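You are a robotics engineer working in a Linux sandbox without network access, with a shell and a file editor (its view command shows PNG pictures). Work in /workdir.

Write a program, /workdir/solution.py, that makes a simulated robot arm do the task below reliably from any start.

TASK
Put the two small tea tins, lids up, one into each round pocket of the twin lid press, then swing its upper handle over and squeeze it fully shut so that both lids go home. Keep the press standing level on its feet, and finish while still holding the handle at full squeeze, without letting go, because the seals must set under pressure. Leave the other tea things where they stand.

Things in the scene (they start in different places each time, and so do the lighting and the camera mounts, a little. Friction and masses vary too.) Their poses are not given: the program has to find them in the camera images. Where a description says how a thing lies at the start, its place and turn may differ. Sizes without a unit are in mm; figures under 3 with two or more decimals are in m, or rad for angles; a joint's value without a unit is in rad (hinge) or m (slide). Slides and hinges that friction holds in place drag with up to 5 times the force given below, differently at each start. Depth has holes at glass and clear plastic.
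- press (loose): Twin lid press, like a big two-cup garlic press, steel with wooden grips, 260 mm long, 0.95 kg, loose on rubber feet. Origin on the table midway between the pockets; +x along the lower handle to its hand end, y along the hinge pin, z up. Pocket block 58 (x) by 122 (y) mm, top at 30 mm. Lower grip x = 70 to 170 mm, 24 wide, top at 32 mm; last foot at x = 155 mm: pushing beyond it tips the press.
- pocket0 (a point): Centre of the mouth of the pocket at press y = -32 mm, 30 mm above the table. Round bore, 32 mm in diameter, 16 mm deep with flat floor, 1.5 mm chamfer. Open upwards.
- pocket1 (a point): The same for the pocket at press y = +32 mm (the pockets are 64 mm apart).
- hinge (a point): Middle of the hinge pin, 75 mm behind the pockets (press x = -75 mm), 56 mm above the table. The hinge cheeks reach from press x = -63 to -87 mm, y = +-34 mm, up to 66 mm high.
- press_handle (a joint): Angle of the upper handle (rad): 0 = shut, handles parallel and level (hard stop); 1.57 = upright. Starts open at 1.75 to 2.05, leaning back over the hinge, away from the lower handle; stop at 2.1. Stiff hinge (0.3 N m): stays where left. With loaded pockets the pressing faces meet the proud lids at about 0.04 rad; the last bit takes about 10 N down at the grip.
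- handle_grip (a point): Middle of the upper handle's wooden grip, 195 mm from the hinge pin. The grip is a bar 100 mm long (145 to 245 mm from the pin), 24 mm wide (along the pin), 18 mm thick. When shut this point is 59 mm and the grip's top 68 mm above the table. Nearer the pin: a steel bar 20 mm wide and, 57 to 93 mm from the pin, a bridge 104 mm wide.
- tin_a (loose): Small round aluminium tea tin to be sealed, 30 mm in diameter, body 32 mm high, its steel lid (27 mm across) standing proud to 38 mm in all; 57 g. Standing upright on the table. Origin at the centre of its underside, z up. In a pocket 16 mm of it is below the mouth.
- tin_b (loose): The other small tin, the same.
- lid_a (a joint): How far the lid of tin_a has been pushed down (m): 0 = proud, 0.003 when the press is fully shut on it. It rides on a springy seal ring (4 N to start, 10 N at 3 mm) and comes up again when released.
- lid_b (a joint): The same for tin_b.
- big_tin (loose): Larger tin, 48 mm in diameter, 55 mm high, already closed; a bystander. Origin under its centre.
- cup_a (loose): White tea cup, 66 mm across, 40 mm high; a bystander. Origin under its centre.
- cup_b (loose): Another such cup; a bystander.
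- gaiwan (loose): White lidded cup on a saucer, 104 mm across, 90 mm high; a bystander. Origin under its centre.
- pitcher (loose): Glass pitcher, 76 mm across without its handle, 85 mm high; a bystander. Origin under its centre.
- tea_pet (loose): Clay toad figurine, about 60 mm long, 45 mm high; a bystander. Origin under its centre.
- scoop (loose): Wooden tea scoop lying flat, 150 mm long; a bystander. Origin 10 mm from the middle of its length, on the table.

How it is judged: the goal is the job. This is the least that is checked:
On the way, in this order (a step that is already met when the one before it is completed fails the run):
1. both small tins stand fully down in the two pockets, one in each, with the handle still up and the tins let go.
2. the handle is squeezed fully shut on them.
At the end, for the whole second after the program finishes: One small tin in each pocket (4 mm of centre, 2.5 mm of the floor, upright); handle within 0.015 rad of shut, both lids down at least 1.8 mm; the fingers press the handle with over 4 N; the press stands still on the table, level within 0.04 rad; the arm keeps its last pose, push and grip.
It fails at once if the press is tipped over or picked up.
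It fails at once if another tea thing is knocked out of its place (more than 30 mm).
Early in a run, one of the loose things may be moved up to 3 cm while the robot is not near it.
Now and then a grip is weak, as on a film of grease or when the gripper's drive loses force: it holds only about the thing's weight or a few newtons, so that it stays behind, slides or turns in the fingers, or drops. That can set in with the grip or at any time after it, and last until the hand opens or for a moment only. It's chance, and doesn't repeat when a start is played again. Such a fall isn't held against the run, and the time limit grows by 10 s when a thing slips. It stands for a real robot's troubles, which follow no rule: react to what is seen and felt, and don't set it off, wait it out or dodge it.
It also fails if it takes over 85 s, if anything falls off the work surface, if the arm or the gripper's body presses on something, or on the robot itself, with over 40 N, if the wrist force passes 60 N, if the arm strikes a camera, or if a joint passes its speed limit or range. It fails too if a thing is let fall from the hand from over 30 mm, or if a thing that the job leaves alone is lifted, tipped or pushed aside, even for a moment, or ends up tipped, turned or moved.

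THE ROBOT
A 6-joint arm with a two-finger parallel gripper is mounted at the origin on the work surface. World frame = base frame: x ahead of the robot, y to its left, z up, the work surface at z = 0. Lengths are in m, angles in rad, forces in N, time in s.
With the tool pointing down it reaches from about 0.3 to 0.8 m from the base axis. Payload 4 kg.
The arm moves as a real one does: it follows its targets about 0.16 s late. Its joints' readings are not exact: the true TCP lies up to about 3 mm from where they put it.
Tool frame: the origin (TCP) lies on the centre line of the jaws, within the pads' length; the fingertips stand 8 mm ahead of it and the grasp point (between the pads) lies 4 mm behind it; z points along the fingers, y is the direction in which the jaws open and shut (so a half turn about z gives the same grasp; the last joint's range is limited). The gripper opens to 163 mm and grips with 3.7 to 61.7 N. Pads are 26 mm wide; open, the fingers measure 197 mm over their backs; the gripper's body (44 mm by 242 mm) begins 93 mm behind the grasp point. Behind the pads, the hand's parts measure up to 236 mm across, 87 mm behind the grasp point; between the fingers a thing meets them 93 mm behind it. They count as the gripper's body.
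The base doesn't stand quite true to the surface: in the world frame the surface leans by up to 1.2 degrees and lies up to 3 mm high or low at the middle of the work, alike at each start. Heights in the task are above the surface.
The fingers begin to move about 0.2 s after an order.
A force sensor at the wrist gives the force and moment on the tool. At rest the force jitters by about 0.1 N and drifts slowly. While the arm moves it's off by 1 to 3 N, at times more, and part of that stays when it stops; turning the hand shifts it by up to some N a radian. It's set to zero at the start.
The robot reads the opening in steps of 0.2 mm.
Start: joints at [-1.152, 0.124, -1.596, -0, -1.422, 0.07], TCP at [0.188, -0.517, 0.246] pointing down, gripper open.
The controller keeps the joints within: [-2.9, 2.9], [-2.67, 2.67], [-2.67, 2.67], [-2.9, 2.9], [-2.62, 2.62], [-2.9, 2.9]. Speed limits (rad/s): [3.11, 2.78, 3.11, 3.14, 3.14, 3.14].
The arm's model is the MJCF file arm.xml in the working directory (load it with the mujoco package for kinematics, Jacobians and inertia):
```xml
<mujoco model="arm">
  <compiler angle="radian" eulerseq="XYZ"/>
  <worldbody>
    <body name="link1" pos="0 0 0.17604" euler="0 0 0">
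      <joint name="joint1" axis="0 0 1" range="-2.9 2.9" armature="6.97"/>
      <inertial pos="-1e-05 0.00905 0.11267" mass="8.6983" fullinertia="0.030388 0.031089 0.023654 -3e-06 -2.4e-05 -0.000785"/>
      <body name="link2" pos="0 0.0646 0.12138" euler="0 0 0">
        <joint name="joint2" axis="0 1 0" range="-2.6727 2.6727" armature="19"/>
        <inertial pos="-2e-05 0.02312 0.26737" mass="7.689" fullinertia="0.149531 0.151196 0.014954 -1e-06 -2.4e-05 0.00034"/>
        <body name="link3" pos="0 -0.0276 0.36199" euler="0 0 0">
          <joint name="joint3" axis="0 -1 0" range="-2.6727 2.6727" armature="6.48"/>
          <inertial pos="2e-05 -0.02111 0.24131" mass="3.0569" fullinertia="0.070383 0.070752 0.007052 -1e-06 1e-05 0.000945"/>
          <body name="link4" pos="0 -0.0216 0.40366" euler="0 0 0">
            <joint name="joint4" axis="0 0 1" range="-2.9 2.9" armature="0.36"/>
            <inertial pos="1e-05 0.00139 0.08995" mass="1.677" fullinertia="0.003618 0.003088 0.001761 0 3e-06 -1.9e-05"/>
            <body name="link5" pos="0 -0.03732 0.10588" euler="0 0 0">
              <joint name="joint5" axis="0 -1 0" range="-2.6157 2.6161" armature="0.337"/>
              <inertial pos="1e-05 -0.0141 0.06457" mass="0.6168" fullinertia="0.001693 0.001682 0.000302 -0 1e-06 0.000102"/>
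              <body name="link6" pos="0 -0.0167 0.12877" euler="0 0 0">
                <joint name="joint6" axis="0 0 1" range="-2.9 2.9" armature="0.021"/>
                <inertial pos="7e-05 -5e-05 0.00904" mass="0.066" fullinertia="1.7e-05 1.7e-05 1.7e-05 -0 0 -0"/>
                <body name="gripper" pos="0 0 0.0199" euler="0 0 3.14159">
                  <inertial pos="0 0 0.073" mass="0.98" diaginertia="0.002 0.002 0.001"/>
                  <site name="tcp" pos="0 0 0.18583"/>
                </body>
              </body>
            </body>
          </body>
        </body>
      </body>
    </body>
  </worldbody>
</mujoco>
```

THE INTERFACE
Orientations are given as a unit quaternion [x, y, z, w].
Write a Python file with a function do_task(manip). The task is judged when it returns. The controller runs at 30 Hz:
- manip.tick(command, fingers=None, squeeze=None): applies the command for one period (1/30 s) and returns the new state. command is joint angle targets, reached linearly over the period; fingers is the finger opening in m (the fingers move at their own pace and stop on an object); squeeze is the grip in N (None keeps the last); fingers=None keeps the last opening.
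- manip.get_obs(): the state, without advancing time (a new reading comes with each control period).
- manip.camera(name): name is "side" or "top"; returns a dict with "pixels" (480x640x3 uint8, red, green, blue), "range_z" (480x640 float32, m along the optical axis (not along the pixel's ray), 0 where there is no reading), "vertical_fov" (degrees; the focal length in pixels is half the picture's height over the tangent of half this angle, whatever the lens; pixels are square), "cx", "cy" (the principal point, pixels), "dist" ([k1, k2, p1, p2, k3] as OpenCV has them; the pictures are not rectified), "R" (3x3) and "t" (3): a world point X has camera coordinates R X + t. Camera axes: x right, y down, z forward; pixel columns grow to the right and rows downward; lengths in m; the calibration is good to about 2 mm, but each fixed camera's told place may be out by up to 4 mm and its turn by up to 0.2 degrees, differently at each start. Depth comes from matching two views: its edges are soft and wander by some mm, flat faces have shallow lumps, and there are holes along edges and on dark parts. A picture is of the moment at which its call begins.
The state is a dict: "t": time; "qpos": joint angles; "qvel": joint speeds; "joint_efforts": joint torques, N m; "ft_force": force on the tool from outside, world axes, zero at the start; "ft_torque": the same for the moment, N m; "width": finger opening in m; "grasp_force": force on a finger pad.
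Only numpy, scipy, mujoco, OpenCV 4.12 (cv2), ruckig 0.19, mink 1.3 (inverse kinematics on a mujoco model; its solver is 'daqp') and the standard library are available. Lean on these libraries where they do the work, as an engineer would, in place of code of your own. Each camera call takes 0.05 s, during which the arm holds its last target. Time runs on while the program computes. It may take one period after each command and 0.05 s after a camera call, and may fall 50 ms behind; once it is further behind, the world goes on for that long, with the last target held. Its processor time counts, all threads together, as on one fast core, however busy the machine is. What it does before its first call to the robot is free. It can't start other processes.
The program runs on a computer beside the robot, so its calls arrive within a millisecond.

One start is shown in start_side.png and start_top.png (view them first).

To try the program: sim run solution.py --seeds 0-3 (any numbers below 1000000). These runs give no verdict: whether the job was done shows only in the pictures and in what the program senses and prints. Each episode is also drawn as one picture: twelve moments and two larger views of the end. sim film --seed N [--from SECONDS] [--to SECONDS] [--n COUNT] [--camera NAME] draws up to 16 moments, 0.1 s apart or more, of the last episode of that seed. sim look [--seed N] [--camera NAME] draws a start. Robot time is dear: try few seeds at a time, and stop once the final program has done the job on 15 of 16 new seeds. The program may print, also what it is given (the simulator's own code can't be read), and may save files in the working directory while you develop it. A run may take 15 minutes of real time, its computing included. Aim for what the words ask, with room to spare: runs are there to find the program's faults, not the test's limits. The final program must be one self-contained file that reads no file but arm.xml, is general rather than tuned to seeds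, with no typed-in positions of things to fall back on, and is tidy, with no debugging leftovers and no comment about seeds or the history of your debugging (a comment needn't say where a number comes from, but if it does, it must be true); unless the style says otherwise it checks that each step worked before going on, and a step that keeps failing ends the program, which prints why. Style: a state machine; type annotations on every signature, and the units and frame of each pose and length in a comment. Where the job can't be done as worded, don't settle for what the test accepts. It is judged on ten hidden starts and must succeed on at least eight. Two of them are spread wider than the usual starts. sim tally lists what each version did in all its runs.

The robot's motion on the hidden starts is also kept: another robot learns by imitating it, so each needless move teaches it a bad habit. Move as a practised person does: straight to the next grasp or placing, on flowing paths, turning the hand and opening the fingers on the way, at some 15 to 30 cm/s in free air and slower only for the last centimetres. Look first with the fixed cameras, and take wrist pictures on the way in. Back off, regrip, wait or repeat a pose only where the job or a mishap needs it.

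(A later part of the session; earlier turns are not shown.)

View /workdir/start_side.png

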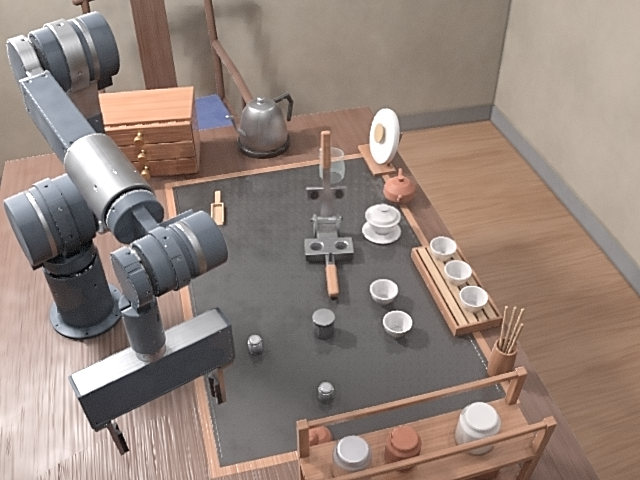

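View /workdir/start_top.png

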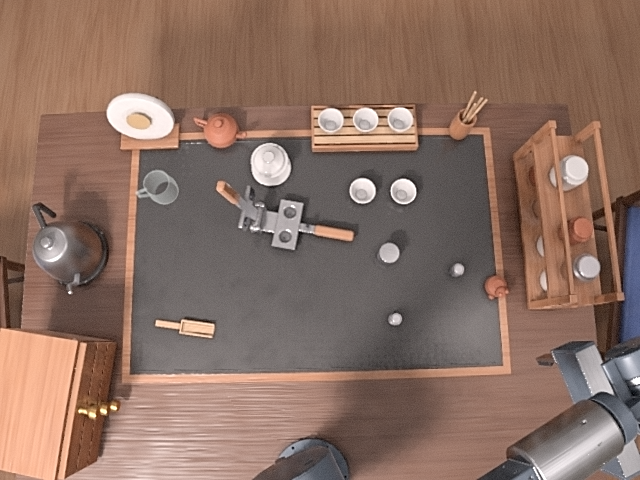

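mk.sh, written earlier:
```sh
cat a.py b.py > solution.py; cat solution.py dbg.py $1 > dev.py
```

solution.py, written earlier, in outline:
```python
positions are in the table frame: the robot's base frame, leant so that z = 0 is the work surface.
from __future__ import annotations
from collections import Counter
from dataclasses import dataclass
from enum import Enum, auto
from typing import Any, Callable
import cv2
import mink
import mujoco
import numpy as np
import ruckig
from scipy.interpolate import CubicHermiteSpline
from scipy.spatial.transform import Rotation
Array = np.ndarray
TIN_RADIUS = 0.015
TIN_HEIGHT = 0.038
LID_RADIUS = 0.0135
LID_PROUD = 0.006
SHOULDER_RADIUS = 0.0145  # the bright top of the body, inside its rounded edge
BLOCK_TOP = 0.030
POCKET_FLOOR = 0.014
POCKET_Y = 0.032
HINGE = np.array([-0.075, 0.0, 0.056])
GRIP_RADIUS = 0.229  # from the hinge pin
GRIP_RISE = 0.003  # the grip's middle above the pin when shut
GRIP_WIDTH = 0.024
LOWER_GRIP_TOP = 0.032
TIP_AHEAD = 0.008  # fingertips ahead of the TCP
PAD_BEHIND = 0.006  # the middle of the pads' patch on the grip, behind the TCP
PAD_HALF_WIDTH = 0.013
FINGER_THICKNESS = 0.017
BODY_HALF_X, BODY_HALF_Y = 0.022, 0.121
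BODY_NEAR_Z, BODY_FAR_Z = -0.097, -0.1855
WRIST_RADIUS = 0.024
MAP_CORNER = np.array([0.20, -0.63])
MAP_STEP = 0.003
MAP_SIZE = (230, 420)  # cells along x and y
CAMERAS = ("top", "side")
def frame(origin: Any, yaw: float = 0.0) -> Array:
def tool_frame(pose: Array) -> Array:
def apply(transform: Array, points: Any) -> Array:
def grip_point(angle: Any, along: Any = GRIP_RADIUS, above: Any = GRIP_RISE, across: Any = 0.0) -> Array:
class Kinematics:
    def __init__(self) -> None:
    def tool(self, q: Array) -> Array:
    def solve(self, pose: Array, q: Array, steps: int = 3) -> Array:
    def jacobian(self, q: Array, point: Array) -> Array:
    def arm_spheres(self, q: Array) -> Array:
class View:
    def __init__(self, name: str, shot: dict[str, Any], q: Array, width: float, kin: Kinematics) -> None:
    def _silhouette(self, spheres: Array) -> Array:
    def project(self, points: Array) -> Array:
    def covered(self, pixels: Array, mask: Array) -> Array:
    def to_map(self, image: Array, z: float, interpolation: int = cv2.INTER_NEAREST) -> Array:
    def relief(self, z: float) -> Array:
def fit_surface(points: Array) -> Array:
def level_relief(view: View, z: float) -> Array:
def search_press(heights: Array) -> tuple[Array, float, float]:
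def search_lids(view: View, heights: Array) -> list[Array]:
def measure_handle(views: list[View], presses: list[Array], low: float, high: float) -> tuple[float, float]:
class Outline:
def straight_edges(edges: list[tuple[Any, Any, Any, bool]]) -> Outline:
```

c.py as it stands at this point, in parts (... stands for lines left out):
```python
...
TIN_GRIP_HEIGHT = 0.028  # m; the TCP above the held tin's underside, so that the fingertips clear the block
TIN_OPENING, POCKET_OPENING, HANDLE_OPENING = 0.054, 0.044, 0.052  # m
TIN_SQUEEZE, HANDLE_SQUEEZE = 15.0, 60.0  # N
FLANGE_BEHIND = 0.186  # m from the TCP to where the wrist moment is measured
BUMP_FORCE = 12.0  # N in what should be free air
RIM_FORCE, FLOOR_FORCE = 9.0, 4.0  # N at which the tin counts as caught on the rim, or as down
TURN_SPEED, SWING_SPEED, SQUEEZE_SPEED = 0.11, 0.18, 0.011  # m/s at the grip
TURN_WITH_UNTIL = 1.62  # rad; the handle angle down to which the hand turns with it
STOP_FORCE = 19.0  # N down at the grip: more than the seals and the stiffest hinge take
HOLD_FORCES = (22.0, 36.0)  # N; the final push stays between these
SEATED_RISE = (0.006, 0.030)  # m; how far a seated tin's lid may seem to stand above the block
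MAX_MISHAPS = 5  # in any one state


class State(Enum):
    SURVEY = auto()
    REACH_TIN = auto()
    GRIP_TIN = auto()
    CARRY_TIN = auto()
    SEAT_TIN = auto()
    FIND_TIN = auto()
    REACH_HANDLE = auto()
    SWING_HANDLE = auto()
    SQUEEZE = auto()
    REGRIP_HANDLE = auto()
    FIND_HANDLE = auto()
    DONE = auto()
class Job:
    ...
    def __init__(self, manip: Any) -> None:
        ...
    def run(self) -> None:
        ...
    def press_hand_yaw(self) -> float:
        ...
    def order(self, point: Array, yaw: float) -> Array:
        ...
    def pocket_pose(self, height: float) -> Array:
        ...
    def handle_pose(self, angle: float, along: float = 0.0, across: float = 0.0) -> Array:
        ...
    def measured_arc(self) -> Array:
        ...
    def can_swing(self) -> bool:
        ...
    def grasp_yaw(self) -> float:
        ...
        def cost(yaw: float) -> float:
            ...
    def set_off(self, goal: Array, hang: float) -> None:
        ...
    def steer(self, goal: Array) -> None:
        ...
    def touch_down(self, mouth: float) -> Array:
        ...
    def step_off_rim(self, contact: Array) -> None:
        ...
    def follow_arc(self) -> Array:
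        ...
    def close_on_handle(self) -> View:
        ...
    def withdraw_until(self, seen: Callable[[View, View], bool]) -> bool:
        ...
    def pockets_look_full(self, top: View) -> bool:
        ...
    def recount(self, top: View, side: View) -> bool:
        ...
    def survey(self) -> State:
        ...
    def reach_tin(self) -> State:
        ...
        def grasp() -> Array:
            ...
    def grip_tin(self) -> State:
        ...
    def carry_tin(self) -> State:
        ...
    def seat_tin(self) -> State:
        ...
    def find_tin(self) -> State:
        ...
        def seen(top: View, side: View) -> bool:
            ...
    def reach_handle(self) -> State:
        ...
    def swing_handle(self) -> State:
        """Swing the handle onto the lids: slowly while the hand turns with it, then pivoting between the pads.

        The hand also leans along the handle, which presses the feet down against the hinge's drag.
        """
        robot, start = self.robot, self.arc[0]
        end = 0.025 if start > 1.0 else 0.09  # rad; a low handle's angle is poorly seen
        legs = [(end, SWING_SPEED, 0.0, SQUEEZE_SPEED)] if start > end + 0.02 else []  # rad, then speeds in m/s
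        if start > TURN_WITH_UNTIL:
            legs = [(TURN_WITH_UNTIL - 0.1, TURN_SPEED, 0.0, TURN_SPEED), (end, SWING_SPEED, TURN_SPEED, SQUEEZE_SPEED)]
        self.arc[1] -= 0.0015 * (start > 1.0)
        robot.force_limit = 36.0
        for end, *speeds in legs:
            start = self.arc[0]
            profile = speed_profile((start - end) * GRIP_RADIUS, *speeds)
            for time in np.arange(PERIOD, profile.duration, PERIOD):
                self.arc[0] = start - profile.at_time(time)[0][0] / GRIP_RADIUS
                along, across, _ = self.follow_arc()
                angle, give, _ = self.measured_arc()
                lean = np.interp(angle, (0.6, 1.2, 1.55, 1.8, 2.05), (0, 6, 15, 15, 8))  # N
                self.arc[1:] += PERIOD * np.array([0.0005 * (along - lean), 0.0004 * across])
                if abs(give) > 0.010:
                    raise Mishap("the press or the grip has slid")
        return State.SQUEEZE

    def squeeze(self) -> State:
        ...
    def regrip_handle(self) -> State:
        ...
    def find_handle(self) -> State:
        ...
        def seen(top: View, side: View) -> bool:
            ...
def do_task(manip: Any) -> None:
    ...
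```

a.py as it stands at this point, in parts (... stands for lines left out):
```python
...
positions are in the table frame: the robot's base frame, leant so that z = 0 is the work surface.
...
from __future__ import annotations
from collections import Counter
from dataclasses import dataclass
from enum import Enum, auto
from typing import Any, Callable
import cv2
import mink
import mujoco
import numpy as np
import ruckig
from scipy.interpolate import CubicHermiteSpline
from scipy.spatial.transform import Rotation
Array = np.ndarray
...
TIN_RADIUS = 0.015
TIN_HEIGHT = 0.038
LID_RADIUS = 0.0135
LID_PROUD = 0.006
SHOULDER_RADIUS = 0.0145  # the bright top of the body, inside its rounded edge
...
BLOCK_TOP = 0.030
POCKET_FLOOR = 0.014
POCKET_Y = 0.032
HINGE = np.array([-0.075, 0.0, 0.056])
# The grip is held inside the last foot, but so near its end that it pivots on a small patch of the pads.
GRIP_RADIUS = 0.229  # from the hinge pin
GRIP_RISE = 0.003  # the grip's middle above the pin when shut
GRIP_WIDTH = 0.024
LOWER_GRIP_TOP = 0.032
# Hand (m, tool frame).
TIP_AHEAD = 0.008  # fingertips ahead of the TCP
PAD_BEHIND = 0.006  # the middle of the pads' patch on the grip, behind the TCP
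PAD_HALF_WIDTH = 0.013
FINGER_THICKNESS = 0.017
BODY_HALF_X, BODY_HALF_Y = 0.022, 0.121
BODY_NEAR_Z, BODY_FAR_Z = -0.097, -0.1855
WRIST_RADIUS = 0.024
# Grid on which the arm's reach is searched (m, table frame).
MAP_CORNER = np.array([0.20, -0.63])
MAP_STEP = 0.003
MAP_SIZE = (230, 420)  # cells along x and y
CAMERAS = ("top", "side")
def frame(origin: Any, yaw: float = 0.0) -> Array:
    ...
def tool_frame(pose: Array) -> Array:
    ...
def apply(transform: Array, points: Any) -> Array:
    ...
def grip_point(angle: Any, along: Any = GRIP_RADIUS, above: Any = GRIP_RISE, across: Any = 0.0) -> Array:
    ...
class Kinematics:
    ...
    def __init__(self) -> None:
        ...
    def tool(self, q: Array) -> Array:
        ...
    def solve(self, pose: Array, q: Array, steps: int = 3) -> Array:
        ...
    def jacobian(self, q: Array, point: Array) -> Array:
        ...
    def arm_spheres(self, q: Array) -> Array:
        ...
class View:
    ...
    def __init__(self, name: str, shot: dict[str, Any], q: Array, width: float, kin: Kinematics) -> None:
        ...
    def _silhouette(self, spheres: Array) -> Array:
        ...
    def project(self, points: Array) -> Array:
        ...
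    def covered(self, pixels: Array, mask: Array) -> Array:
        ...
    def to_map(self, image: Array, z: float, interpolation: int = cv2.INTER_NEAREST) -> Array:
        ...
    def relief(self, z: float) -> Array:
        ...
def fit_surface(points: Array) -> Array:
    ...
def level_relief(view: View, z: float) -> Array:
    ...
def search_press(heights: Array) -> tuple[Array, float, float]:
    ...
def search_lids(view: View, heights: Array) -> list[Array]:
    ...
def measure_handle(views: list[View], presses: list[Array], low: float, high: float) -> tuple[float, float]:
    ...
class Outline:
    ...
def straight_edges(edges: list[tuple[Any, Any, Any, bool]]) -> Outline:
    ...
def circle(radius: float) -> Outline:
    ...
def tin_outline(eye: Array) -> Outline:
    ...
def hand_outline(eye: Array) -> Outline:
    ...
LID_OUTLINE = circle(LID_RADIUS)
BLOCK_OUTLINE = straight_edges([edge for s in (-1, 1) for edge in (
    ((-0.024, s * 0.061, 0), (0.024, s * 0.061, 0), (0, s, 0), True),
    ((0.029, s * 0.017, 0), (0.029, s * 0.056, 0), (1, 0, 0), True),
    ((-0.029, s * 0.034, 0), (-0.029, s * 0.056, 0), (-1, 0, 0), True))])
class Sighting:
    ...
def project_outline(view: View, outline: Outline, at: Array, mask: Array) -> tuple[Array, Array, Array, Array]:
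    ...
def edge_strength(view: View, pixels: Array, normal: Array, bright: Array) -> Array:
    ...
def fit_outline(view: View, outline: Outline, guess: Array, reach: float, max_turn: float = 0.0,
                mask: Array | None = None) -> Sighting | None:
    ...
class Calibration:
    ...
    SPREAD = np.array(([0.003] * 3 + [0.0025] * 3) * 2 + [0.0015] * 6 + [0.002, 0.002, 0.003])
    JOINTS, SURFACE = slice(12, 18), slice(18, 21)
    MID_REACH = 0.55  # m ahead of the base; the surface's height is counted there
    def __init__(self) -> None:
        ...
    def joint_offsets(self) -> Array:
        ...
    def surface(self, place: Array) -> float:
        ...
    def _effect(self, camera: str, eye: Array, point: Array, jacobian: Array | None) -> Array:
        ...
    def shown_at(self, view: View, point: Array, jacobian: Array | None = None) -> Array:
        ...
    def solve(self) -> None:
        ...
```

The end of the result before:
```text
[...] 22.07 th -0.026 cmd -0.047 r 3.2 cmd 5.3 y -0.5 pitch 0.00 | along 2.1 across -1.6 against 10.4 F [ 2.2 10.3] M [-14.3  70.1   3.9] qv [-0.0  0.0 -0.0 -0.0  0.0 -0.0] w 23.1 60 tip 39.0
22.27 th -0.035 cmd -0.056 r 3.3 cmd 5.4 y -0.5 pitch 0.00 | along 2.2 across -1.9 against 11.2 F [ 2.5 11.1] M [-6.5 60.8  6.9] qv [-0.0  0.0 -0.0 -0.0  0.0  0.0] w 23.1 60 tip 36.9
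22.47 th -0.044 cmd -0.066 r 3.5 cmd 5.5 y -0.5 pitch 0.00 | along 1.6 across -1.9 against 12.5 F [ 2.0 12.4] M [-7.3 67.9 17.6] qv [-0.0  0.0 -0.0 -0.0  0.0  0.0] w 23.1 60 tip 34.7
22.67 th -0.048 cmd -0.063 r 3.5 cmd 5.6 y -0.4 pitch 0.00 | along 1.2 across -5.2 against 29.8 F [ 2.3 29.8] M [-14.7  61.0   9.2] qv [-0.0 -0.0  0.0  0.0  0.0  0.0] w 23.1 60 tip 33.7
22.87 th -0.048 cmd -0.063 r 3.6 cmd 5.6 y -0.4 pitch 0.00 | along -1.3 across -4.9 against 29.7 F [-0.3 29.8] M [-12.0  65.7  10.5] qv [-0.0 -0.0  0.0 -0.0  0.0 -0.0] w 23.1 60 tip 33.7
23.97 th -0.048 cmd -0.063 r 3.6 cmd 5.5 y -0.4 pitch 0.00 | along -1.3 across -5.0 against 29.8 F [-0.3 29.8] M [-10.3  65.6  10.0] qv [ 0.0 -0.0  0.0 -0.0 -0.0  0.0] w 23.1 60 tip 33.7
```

```bash
cd /workdir && cat > sw2.py <<'E'
import sys,pickle
from solution import *
np.set_printoptions(precision=1,suppress=True,linewidth=200,floatmode='fixed',formatter={'float':lambda x:'%5.1f'%x})
k=Kinematics()
A=np.array([1.8,1.7,1.6,1.5,1.4,1.3,1.2,1.1,1.0,.9,.8,.7,.6,.5,.4,.3,.2,.1,.05]);print('     ',A)
for f in sys.argv[1:]:
  d=pickle.load(open('data/r%s.pkl'%f,'rb'));k.table=d['table'];P=np.linalg.inv(d['press']);R=[]
  for tag,q,o,pose,arc in [l for l in d['log'] if l[0] in('swing_handle',)]:
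    T=P@k.tool(o['qpos']+d['errors'][12:18]);g=apply(T,[0,0,-PAD_BEHIND])-HINGE;r=np.hypot(g[0],g[2]);F=P[:3,:3]@k.table[:3,:3].T@o['ft_force']
    R.append([np.arctan2(g[2],g[0])-GRIP_RISE/r,(r-GRIP_RADIUS)*1e3,arc[1]*1e3,F@g/r,(F[2]*g[0]-F[0]*g[2])/r,abs(F[0])/(10.4+F[2])*10,o['width']*1e3])
  R=np.array(R)[::-1];print(f,'yaw %.2f'%d['yaw'],d['press'][:2,3]*1e3)
  for i,n in enumerate(['r    ','cmd  ','along','again','mu*10','w    '],1): print(n,np.interp(A,R[:,0],R[:,i]))
E
python sw2.py 3116 27870 48483 54414
```

```text
      [  1.8   1.7   1.6   1.5   1.4   1.3   1.2   1.1   1.0   0.9   0.8   0.7   0.6   0.5   0.4   0.3   0.2   0.1   0.1]
3116 yaw -1.97 [582.0 173.6]
r     [  1.0   0.8   0.7   0.7   0.4   0.1  -0.0   0.1   0.5   1.0   2.2   3.6   4.9   6.2   6.7   7.0   7.1   6.3   6.1]
cmd   [ -1.8  -2.9  -3.4  -3.7  -3.5  -3.2  -2.4  -1.3  -0.0   1.4   2.7   3.5   4.4   5.5   6.7   7.7   8.5   9.2   9.5]
along [  4.0   8.6  11.1  13.8  15.5  17.7  21.1  24.8  26.4  26.8  16.8  14.6  17.3  19.6  16.0  13.4  11.7   8.6   6.7]
again [  2.8   2.2   2.7   8.2   8.6   7.9   7.8   7.5   7.8   7.8   7.0   6.5   6.6   7.3   6.7   6.1   5.7   5.4   4.6]
mu*10 [  2.7   1.9   1.5   3.0   2.3   1.1   0.2   1.2   2.0   2.8   2.3   2.7   4.0   5.1   5.2   5.3   5.6   4.7   4.1]
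w     [ 23.8  23.8  23.8  23.8  23.6  23.6  23.6  23.6  23.4  23.4  23.2  23.1  22.9  22.9  22.9  22.9  22.9  22.9  22.9]
27870 yaw -1.38 [481.7 124.5]
r     [  0.2   0.2   0.2   0.1  -0.9  -1.7  -2.4  -2.6  -2.1  -1.5  -0.7   0.3   1.2   2.1   2.8   3.3   3.6   2.8   2.3]
cmd   [ -2.9  -3.0  -3.4  -3.9  -3.2  -2.8  -2.4  -2.1  -2.3  -2.1  -1.9  -1.4  -0.7   0.2   1.1   1.9   2.8   3.7   4.1]
along [ 12.1  15.0   5.9  21.3  19.6  14.5  11.5   3.0   5.0   6.7   7.9  11.8  13.8  13.6  13.0  13.3  14.1   9.9   9.8]
again [  1.5   0.4   1.3   7.9   8.2   8.3   7.6   7.6   7.4   8.5   6.7   8.6   7.4   6.6   8.0   6.4   7.3   5.6   5.4]
mu*10 [  2.0   1.0   1.0   2.1   1.6   1.6   1.3   3.6   2.0   1.2   0.3   1.3   2.9   3.8   3.8   5.2   5.9   5.4   5.6]
w     [ 23.8  23.8  23.8  23.8  23.8  23.8  23.8  23.8  23.6  23.6  23.6  23.5  23.4  23.4  23.3  23.3  23.3  23.3  23.3]
48483 yaw -1.86 [538.6 163.9]
r     [  0.7   0.6   0.6   0.6   0.1  -0.4  -0.7  -0.8  -0.7  -0.2   0.7   1.8   2.9   3.7   4.3   4.7   5.1   4.4   4.4]
cmd   [ -2.2  -3.1  -3.4  -3.5  -3.3  -2.9  -2.2  -1.4  -0.4   0.6   1.3   1.8   2.6   3.7   4.7   5.6   6.4   7.5   7.9]
along [  5.5   9.9  13.9  14.9  16.7  17.2  17.7  20.2  21.2  14.8  11.3  12.2  15.9  16.7  15.3  13.5  14.2  11.7   9.1]
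again [  3.1   1.1   1.3   8.1   7.9   7.3   7.7   7.6   7.1   7.2   7.0   6.1   6.3   6.7   6.4   6.9   6.6   6.4   6.4]
mu*10 [  2.9   1.2   0.8   2.8   1.8   0.9   0.3   0.7   1.6   1.2   1.1   2.3   3.8   4.6   5.1   5.1   6.3   6.1   4.9]
w     [ 23.8  23.8  23.8  23.8  23.8  23.8  23.7  23.6  23.6  23.6  23.4  23.4  23.3  23.3  23.1  23.2  23.3  23.1  23.1]
54414 yaw -2.01 [577.1 181.8]
r     [  1.1   1.1   1.0   0.8   0.3  -0.2  -0.5  -0.7  -0.7  -0.6  -0.0   0.8   1.4   1.9   2.5   3.2   3.5   2.9   3.0]
cmd   [ -1.6  -2.2  -2.9  -3.4  -3.4  -3.2  -2.6  -1.7  -0.6   0.5   1.5   2.0   2.7   3.6   4.2   4.7   5.4   6.3   6.6]
along [ 13.2   6.3   9.4  11.5  13.9  13.6  18.3  21.5  22.1  20.8   9.5  12.1  13.9  12.1   8.9   9.6  12.9   9.8   7.2]
again [  0.3   0.8   1.8   6.8   6.2   6.6   6.3   5.4   5.1   5.8   5.0   5.4   6.2   5.2   6.6   5.9   5.1   4.4   4.1]
mu*10 [  1.5   1.0   1.1   2.8   1.6   1.2   0.2   1.4   2.3   2.7   1.4   2.5   3.3   3.8   2.7   3.9   6.4   5.8   4.6]
w     [ 23.8  23.8  23.8  23.8  23.8  23.8  23.8  23.8  23.6  23.6  23.6  23.6  23.6  23.4  23.4  23.4  23.4  23.4  23.4]
```

```bash
cd /workdir && python - <<'E'
s=open('c.py').read()
s=s.replace("""                self.arc[0] = start - profile.at_time(time)[0][0] / GRIP_RADIUS
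""","""                ordered = start - profile.at_time(time)[0][0] / GRIP_RADIUS
                self.arc[1] += np.diff(np.interp((self.arc[0], ordered), *PIVOT_GIVE))[0]
                self.arc[0] = ordered
""")
s=s.replace("if abs(give) > 0.010:","if not -0.010 < give < 0.016:")
s=s.replace("STOP_FORCE = 19.0","PIVOT_GIVE = (0.1, 0.55, 0.85, 1.35), (0.010, 0.007, 0.005, 0.0)  # rad, m; the pivot's usual walk along the grip\nSTOP_FORCE = 19.0")
open('c.py','w').write(s)
s=open('a.py').read()
s=s.replace("PAD_BEHIND = 0.006","PAD_BEHIND = 0.004")
open('a.py','w').write(s)
E
sh mk.sh; sim run dev.py --seeds 4,8; python sw2.py 3116 27870
```

```text
seed 4: ran (27.68 s, 0.2 s of it while the program computed)
  peaks (forces smoothed over 0.04 s; joint_speed as a share of its limit): {'wrist_N': 31.99, 'joint_speed': 0.37}
  printed:
      touch depth 16.3 w 28.5>28.5 lat [ 0.1 -0.1] Flat 3.4
      touch depth 16.0 w 28.5>28.5 lat [0. 0.] Flat 2.1
    22.9 s, SQUEEZE: the fingers slid down the grip
    DONE
    survey@0.1 reach_tin@0.1 grip_tin@2.5 carry_tin@3.0 seat_tin@6.2 reach_tin@7.9 grip_tin@10.7 carry_tin@11.1 seat_tin@14.1 reach_handle@15.7 swing_handle@17.7 squeeze@20.7 regrip_handle@22.9 squeeze@24.1 end 25.3
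      swing F max 20.0 med 14.1 arc [-3.1  3.2 -3.4] meas [12.   2.1 -1.1] rises [21, 15] turns 0 th 1.91 F [-8.8  0.7 27.6] press [582.  173.6] -1.97
      1s later [-6.4  1.6 25.8] 0.02376 60.01357018947601
    data/r3116.pkl
seed 8: ran (25.64 s, 0.21 s of it while the program computed)
  peaks (forces smoothed over 0.04 s; joint_speed as a share of its limit): {'wrist_N': 29.24, 'joint_speed': 0.23}
  printed:
      touch depth 15.8 w 28.5>28.5 lat [0.  0.1] Flat 1.2
      touch depth 15.9 w 28.5>28.5 lat [0.1 0. ] Flat 1.6
    DONE
    survey@0.1 reach_tin@0.1 grip_tin@2.5 carry_tin@2.9 seat_tin@5.7 reach_tin@7.3 grip_tin@10.2 carry_tin@10.7 seat_tin@13.8 reach_handle@15.4 swing_handle@17.4 squeeze@20.7 end 23.2
      swing F max 27.1 med 11.6 arc [-66.7  12.3  -4.4] meas [-53.   10.3  -0.4] rises [20, 22] turns 0 th 2.02 F [-4.8 -0.9 29.2] press [481.6 124.4] -1.38
      1s later [-4.2 -0.9 29.2] 0.0231 59.96136202957132
      slid [ 0.5 -0.8  0. ] -0.002 0.97
    data/r27870.pkl
seed 4 drawn, picture: /workdir/pics/film_29_4.png
seed 8 drawn, picture: /workdir/pics/film_29_8.png
2 run
      [  1.8   1.7   1.6   1.5   1.4   1.3   1.2   1.1   1.0   0.9   0.8   0.7   0.6   0.5   0.4   0.3   0.2   0.1   0.1]
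3116 yaw -1.97 [582.0 173.6]
r     [  1.0   0.8   0.7   0.8   0.4   0.3   0.3   0.8   1.5   2.4   3.9   5.6   7.3   8.9  10.4  11.3  11.8  11.2  11.4]
cmd   [ -1.8  -2.8  -3.4  -3.6  -2.5  -1.3   0.0   1.4   3.0   4.4   5.8   6.8   7.9   9.4  11.1  12.8  14.0  14.8  15.0]
along [  4.2   8.5  11.4  14.3  14.2  11.6  11.8  13.4  15.2  17.6   7.2   8.5  12.1  15.8  16.6  13.2  12.2   7.5   5.6]
again [  3.1   2.3   2.9   8.5   8.6   7.6   7.2   7.3   7.0   7.4   6.4   6.2   6.6   6.9   6.7   6.2   5.8   5.2   4.6]
mu*10 [  2.9   1.9   1.6   3.0   2.4   1.9   1.1   0.2   0.8   1.7   0.2   1.1   2.7   4.3   5.4   5.2   5.7   4.2   3.4]
w     [ 23.8  23.8  23.8  23.8  23.6  23.6  23.6  23.6  23.4  23.3  23.1  22.9  22.9  22.9  22.8  22.8  22.8  22.8  22.8]
27870 yaw -1.38 [481.6 124.4]
r     [  0.2   0.2   0.2  -0.0  -0.9  -1.7  -2.1  -1.9  -0.2   0.9   2.2   3.6   5.1   6.6   7.7   8.7   9.6   9.1   8.9]
cmd   [ -2.9  -3.0  -3.4  -4.0  -2.4  -1.1  -0.2   0.5   1.2   1.7   2.3   3.2   4.4   5.8   7.2   8.7   9.7  10.6  10.9]
along [ 12.4  15.0   5.6  22.9  18.4   8.6   1.9   0.0  -1.4   2.7   4.7   8.9  11.2  11.6  12.0  11.4  10.0  10.3   9.4]
again [  0.7   0.1   2.8   8.5   8.7   8.1   8.0   7.8   7.3   8.5   7.2   7.9   7.2   7.3   6.8   6.9   6.1   5.6   5.3]
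mu*10 [  1.6   0.9   1.9   2.1   1.9   2.7   4.5   5.1   5.3   2.9   1.1   0.7   2.2   2.9   3.9   4.2   4.6   5.6   5.5]
w     [ 23.8  23.8  23.8  23.8  23.8  23.8  23.8  23.7  23.6  23.6  23.6  23.4  23.4  23.3  23.3  23.3  23.3  23.3  23.1]
```

```bash
cd /workdir && cat > hx.py <<'E'
def HOOK(job,sp):
    sv=job.survey
    def survey():
        sv();r=job.robot;job.empty=[];job.pockets_look_full=lambda t:True
        r.glide(np.r_[apply(job.scene.press,[0.03,0,0.3]),job.press_hand_yaw,0]);r.finish(.5)
        for c in CAMERAS: v=r.look(c);job.scene.sight_hand(v);job.scene.track_press(v)
        r.finish()
        return State.REACH_HANDLE
    job.survey=survey
    job.regrip_handle=lambda: State.DONE
E
exp(){ (cat hx.py; echo "$1") > hy.py; sh mk.sh hy.py; echo "== $1"; sim run dev.py --seeds $2 | grep -E "swing F|s, |slid|Stop|rror"; python sw2.py $3 | tail -6; }
exp "GRIP_RADIUS=0.237;PIVOT_GIVE=(0.1,1.35),(0.004,0)" 4 3116
```

```text
== GRIP_RADIUS=0.237;PIVOT_GIVE=(0.1,1.35),(0.004,0)
seed 4: ran (13.21 s, 0.19 s of it while the program computed)
      swing F max 24.3 med 13.9 arc [-52.5   7.   -1.9] meas [-47.5   8.   -0.1] rises [] turns 0 th 1.91 F [-5.6  4.3 24.6] press [582.  174.2] -1.97
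r     [  8.3   8.1   8.0   8.0   7.6   7.3   7.2   7.3   7.7   8.4   9.6  11.0  12.4  13.7  14.9  15.2  15.4  14.5  14.6]
cmd   [ -2.7  -3.8  -4.4  -4.7  -4.2  -3.6  -2.6  -1.4  -0.1   1.5   2.8   3.7   4.7   5.9   7.2   8.5   9.4  10.1  10.3]
along [  3.4   7.1  11.1  14.0  14.7  15.8  18.0  20.3  22.6  22.4  11.1  11.6  12.5  14.5  16.9  12.7   9.3   6.8   5.0]
again [  2.7   2.7   2.5   8.2   8.3   7.9   7.8   7.2   8.0   7.2   7.3   7.4   5.5   6.4   5.7   5.2   5.7   4.4   3.8]
mu*10 [  2.6   2.1   1.4   3.0   2.3   1.3   0.3   0.8   1.5   2.5   1.0   1.7   3.2   4.1   5.9   5.4   4.4   4.0   3.3]
w     [ 23.6  23.6  23.6  23.6  23.6  23.6  23.6  23.6  23.4  23.4  23.3  23.1  23.1  22.9  22.9  22.9  22.9  22.9  22.9]
```

```bash
cd /workdir && cat u.py; sim film --help 2>&1 | head -20; python - <<'E'
import pickle,cv2,numpy as np
from solution import *
d=pickle.load(open('data/r27870.pkl','rb'));k=Kinematics();k.table=d['table'];ims=[]
for tag,n,o,c in d['shots']:
    if n=='side' and tag in('after','grip_tin','reach_tin'):
        v=View(n,c,o['qpos'],o['width'],k);u,w=v.project(apply(v.tool,[[0,0,-.03]]))[0].astype(int)
        im=cv2.copyMakeBorder(c['pixels'],60,60,60,60,0)[w+20:w+100,u+20:u+100];ims.append(cv2.resize(im,None,fx=6,fy=6,interpolation=cv2.INTER_CUBIC))
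cv2.imwrite('pics/z.png',np.hstack(ims[-4:])[...,::-1])
E
```

View /workdir/pics/z.png

View /workdir/pics/film_29_8.png

```text
import pickle,cv2,numpy as np
def load(i): return pickle.load(open(f'data/s{i}.pkl','rb'))
def K(c):
    f=240/np.tan(np.radians(c['vertical_fov'])/2); return np.array([[f,0,c['cx']],[0,f,c['cy']],[0,0,1]])
def cloud(c):
    u,v=np.meshgrid(np.arange(640.),np.arange(480.))
    n=cv2.undistortPointsIter(np.stack([u,v],-1).reshape(-1,1,2),K(c),c['dist'],None,None,(3,20,1e-9)).reshape(480,640,2)
    z=c['range_z']; P=np.dstack([n*z[...,None],z])
    return (P-c['t'])@c['R'], z>0
def plane(X,ok):
    m=ok&(X[...,0]>.3)&(X[...,0]<.75)&(abs(X[...,1])<.38)&(abs(X[...,2])<.025)
    p=X[m];A=np.c_[p[:,0]-.5,p[:,1],np.ones(len(p))];w=np.ones(len(p),bool)
    for t in(.01,.005,.003,.003):
        a=np.linalg.lstsq(A[w],p[w,2],rcond=None)[0];r=p[:,2]-A@a;w=abs(r)<t
    return a,r[w].std()
def proj(c,P):
    return cv2.projectPoints(np.asarray(P,float).reshape(-1,3),cv2.Rodrigues(c['R'])[0],c['t'],K(c),c['dist'])[0].reshape(-1,2)
def crop(c,u,v,r,s):
    M=np.array([[s,0,-(u-r)*s],[0,s,-(v-r)*s]],float)
    return cv2.warpAffine(c['pixels'][:,:,::-1],M,(int(2*r*s),int(2*r*s)),flags=cv2.INTER_CUBIC)
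usage: sim film [-h] [--seed SEED] [--from START] [--to STOP] [--n N]
                [--camera CAMERA]

options:
  -h, --help       show this help message and exit
  --seed SEED
  --from START
  --to STOP
  --n N
  --camera CAMERA
```

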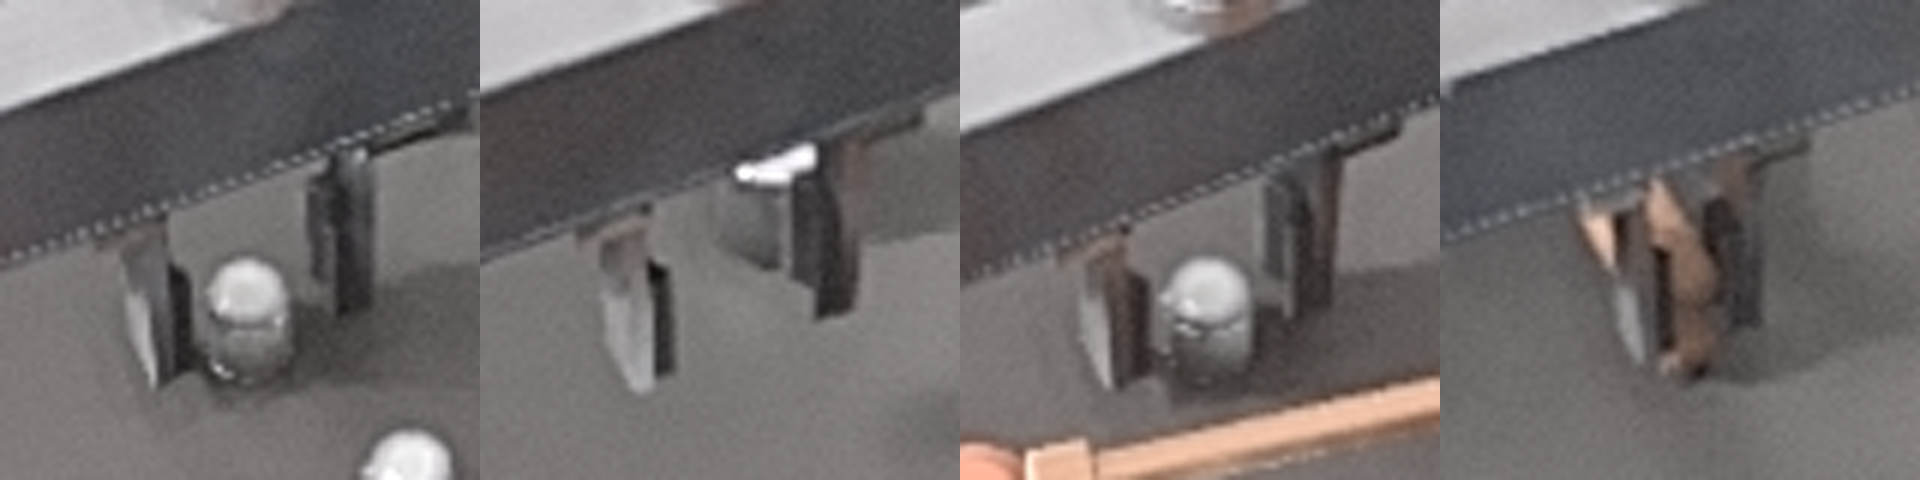

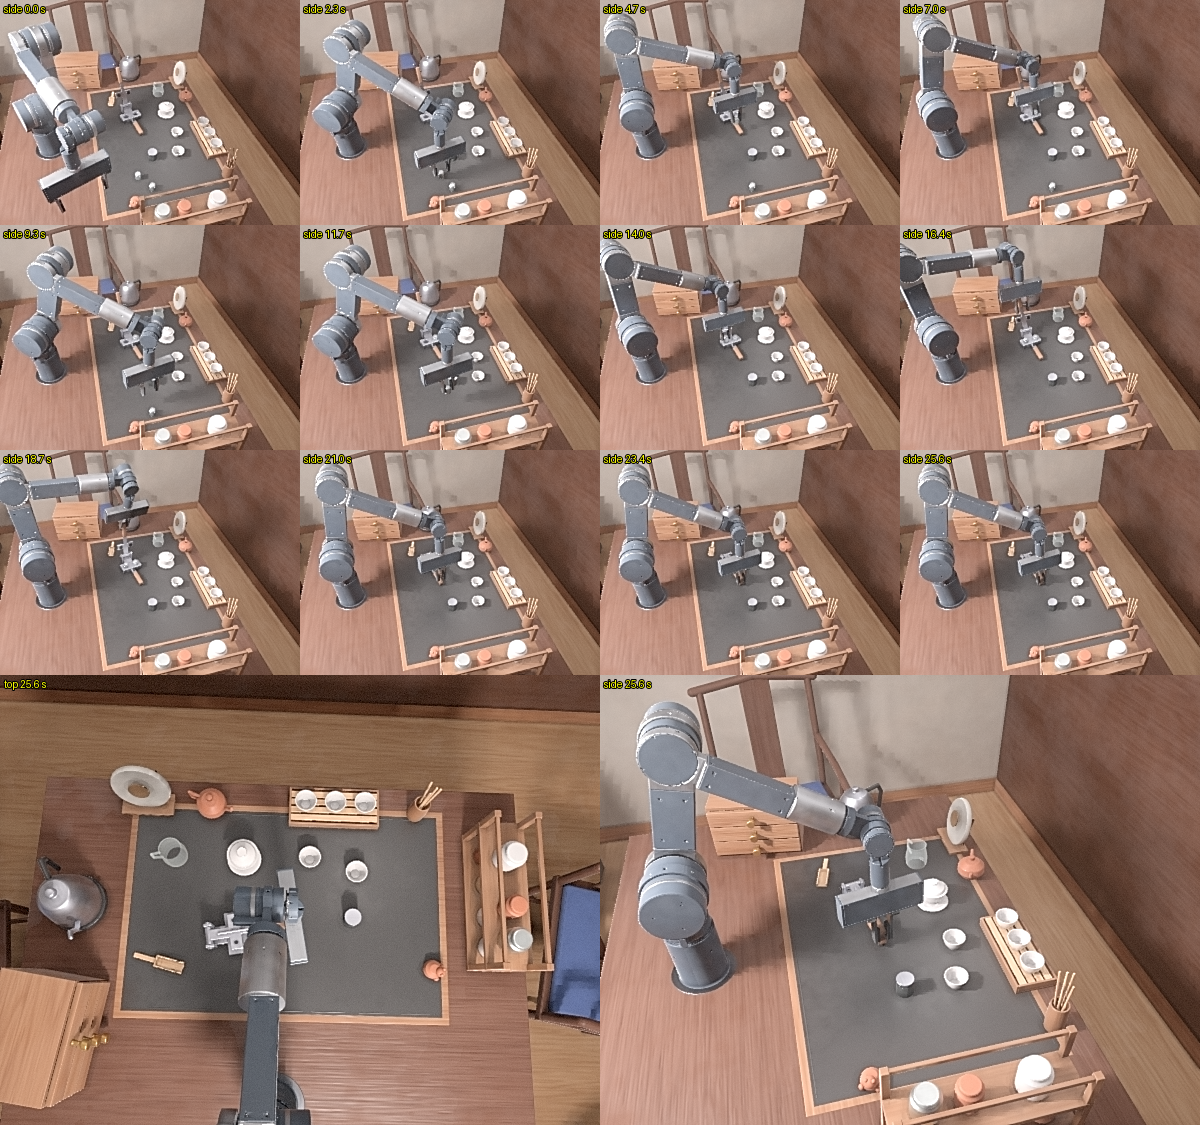

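```bash
cd /workdir && cat > rep.py <<'E'
import mujoco,numpy as np,sys,itertools
from scipy.interpolate import CubicHermiteSpline as H
def box(h): return ' '.join('%g %g %g'%(a*h[0],b*h[1],c*h[2]) for a,b,c in itertools.product((-1,1),repeat=3))
def run(padmesh=0,gripmesh=0,condim=4,multi=0,th0=1.95,over=.028,hump=1,lean=lambda t:np.interp(t,(.3,1.2,1.55,1.8,2.05),(12,16,15,12,8)),mu=.8,tor=.005,hinge=1.,pitchf=None,verbose=0,sq=60,cone='elliptic',off=0):
    pad=lambda s:f'<body pos="0 {s*.0162} 0"><joint type="slide" axis="0 {-s} 0" damping="200" armature="0.3"/><geom name="p{s}" '+('type="mesh" mesh="pad"' if padmesh else 'type="box" size=".013 .004 .025"')+' pos="0 0 .013" mass=".05"/></body>'
    xml=f'''<mujoco><compiler angle="radian"/><option timestep=".002" cone="{cone}" impratio="10" gravity="0 0 0" integrator="implicitfast"><flag multiccd="{'enable' if multi else 'disable'}"/></option>
<default><geom condim="{condim}" friction="{mu} {tor} .0001" solref=".006 1" solimp=".95 .99 .001"/></default>
<asset><mesh name="pad" vertex="{box((.013,.004,.025))}"/><mesh name="g" vertex="{box((.05,.012,.009))}"/></asset><worldbody>
<body><joint axis="0 -1 0" frictionloss="{hinge}" solreffriction=".004 1" solimpfriction=".99 .999 .001" armature=".002"/><geom {'type="mesh" mesh="g"' if gripmesh else 'type="box" size=".05 .012 .009"'} pos=".195 0 0" mass=".2"/></body>
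<body><joint type="slide" axis="1 0 0" damping="100"/><joint type="slide" axis="0 0 1" damping="100"/><joint axis="0 1 0" damping="20" armature=".3"/><inertial pos="0 0 0" mass="3" diaginertia=".01 .01 .01"/>{pad(1)}{pad(-1)}</body></worldbody></mujoco>'''
    m=mujoco.MjModel.from_xml_string(xml);d=mujoco.MjData(m)
    if pitchf is None:
        t=1.05*(th0-1.62);pitchf=H((.1,1.32,1.62,th0),(0,t+.13,t,0),(0,0,-1.05,-1.05)) if hump else lambda a:0
    R=.245-over+.012;d.qpos[:4]=th0,R*np.cos(th0)+off,R*np.sin(th0),pitchf(th0);a=th0;out=[];nxt=1.8
    for i in range(4000):
        d.qfrc_applied[4:]=min(sq,i*.5)
        if i>200: a-=(.48 if a>1.52 else .78)*.002
        x,z=d.qpos[1:3];r=np.hypot(x,z);u=np.array([x,z])/r;n=np.array([-u[1],u[0]])
        d.qfrc_applied[1:3]=n*8000*r*(a-np.arctan2(z,x))-u*lean(a)*(i>200)-100*d.qvel[1:3]@n*n+100*d.qvel[1:3]
        d.qfrc_applied[3]=400*(pitchf(max(a,.1))-d.qpos[3])
        mujoco.mj_step(m,d)
        if a<nxt: out.append((r-R,.0324-.008-d.qpos[4]-d.qpos[5],d.ncon));nxt-=.2
        if d.qpos[0]<0: break
    print('depth %.1f r %.1f'%(12-z*1e3,(r-R)*1e3),'| r',np.round([o[0]*1e3 for o in out],1),'w',np.round([o[1]*1e3 for o in out],1),[o[2] for o in out])
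if __name__=='__main__':
  for pm,gm,mc in((0,0,0),(0,0,1),(1,0,0),(1,0,1),(1,1,1)):
    for ov in(.02,.028): print(pm,gm,mc,ov,end=' ');run(pm,gm,multi=mc,over=ov)
E
python -c "import mujoco;print(mujoco.__version__)"; python rep.py
```

```text
3.10.0
0 0 0 0.02 depth 18.3 r 2.7 | r [-0.   0.  -0.2 -0.6 -0.6 -0.1  0.4  0.9  1.6  2.5] w [23.9 23.9 23.9 23.  23.5 22.9 23.7 22.8 23.5 22.7] [10, 10, 10, 8, 10, 10, 10, 10, 8, 8]
0 0 0 0.028 depth 26.1 r 10.2 | r [ 0.   0.  -0.2 -0.3  0.2  1.2  2.5  4.3  6.9  9.3] w [23.9 23.9 22.7 22.8 23.9 23.4 22.9 23.4 23.  23. ] [12, 12, 10, 10, 10, 0, 10, 0, 8, 8]
0 0 1 0.02 depth 18.3 r 2.7 | r [-0.   0.  -0.2 -0.6 -0.6 -0.1  0.4  0.9  1.6  2.5] w [23.9 23.9 23.9 23.  23.5 22.9 23.7 22.8 23.5 22.7] [10, 10, 10, 8, 10, 10, 10, 10, 8, 8]
0 0 1 0.028 depth 26.1 r 10.2 | r [ 0.   0.  -0.2 -0.3  0.2  1.2  2.5  4.3  6.9  9.3] w [23.9 23.9 22.7 22.8 23.9 23.4 22.9 23.4 23.  23. ] [12, 12, 10, 10, 10, 0, 10, 0, 8, 8]
1 0 0 0.02 depth -2.0 r -6.5 | r [-0.1 -0.1 -0.7 -2.2 -2.4 -2.  -2.8 -4.5 -5.5] w [23.5 23.5 23.5 23.6 23.6 23.6 23.6 23.6 23.6] [2, 2, 2, 2, 2, 2, 2, 2, 2]
1 0 0 0.028 depth -0.9 r -6.1 | r [-0.1 -0.1 -0.7 -2.2 -2.1 -1.7 -2.5 -4.2 -5.1] w [23.5 23.5 23.5 23.6 23.6 23.6 23.6 23.6 23.6] [2, 2, 2, 2, 2, 2, 2, 2, 2]
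1 0 1 0.02 depth 10.8 r -3.3 | r [-0.   0.  -0.2 -0.6 -1.1 -1.3 -1.4 -1.8 -2.7 -3.3] w [23.9 23.9 22.9 23.6 22.9 23.8 23.1 23.4 22.9 22.9] [8, 8, 8, 4, 8, 8, 8, 8, 8, 8]
1 0 1 0.028 depth 17.2 r 3.5 | r [-0.   0.  -0.3 -0.3 -0.3  0.4  1.1  1.7  2.5  3.3] w [23.9 23.9 23.7 23.1 23.4 23.  22.8 23.  23.7 23.7] [8, 8, 8, 8, 8, 8, 8, 8, 8, 8]
1 1 1 0.02 depth 11.5 r -4.1 | r [-0.   0.  -0.3 -1.  -1.5 -2.  -2.6 -3.1 -3.7 -4.1] w [23.9 23.9 23.3 23.3 23.2 23.8 23.  23.9 23.  22.9] [8, 8, 8, 8, 4, 8, 8, 8, 8, 8]
1 1 1 0.028 depth 18.6 r 2.6 | r [-0.   0.  -0.3 -0.7 -0.8 -0.7 -0.7 -0.3  1.   2.3] w [23.9 23.9 23.8 23.4 22.8 22.9 23.2 23.4 22.9 23.4] [8, 8, 8, 8, 8, 8, 8, 8, 8, 8]
```

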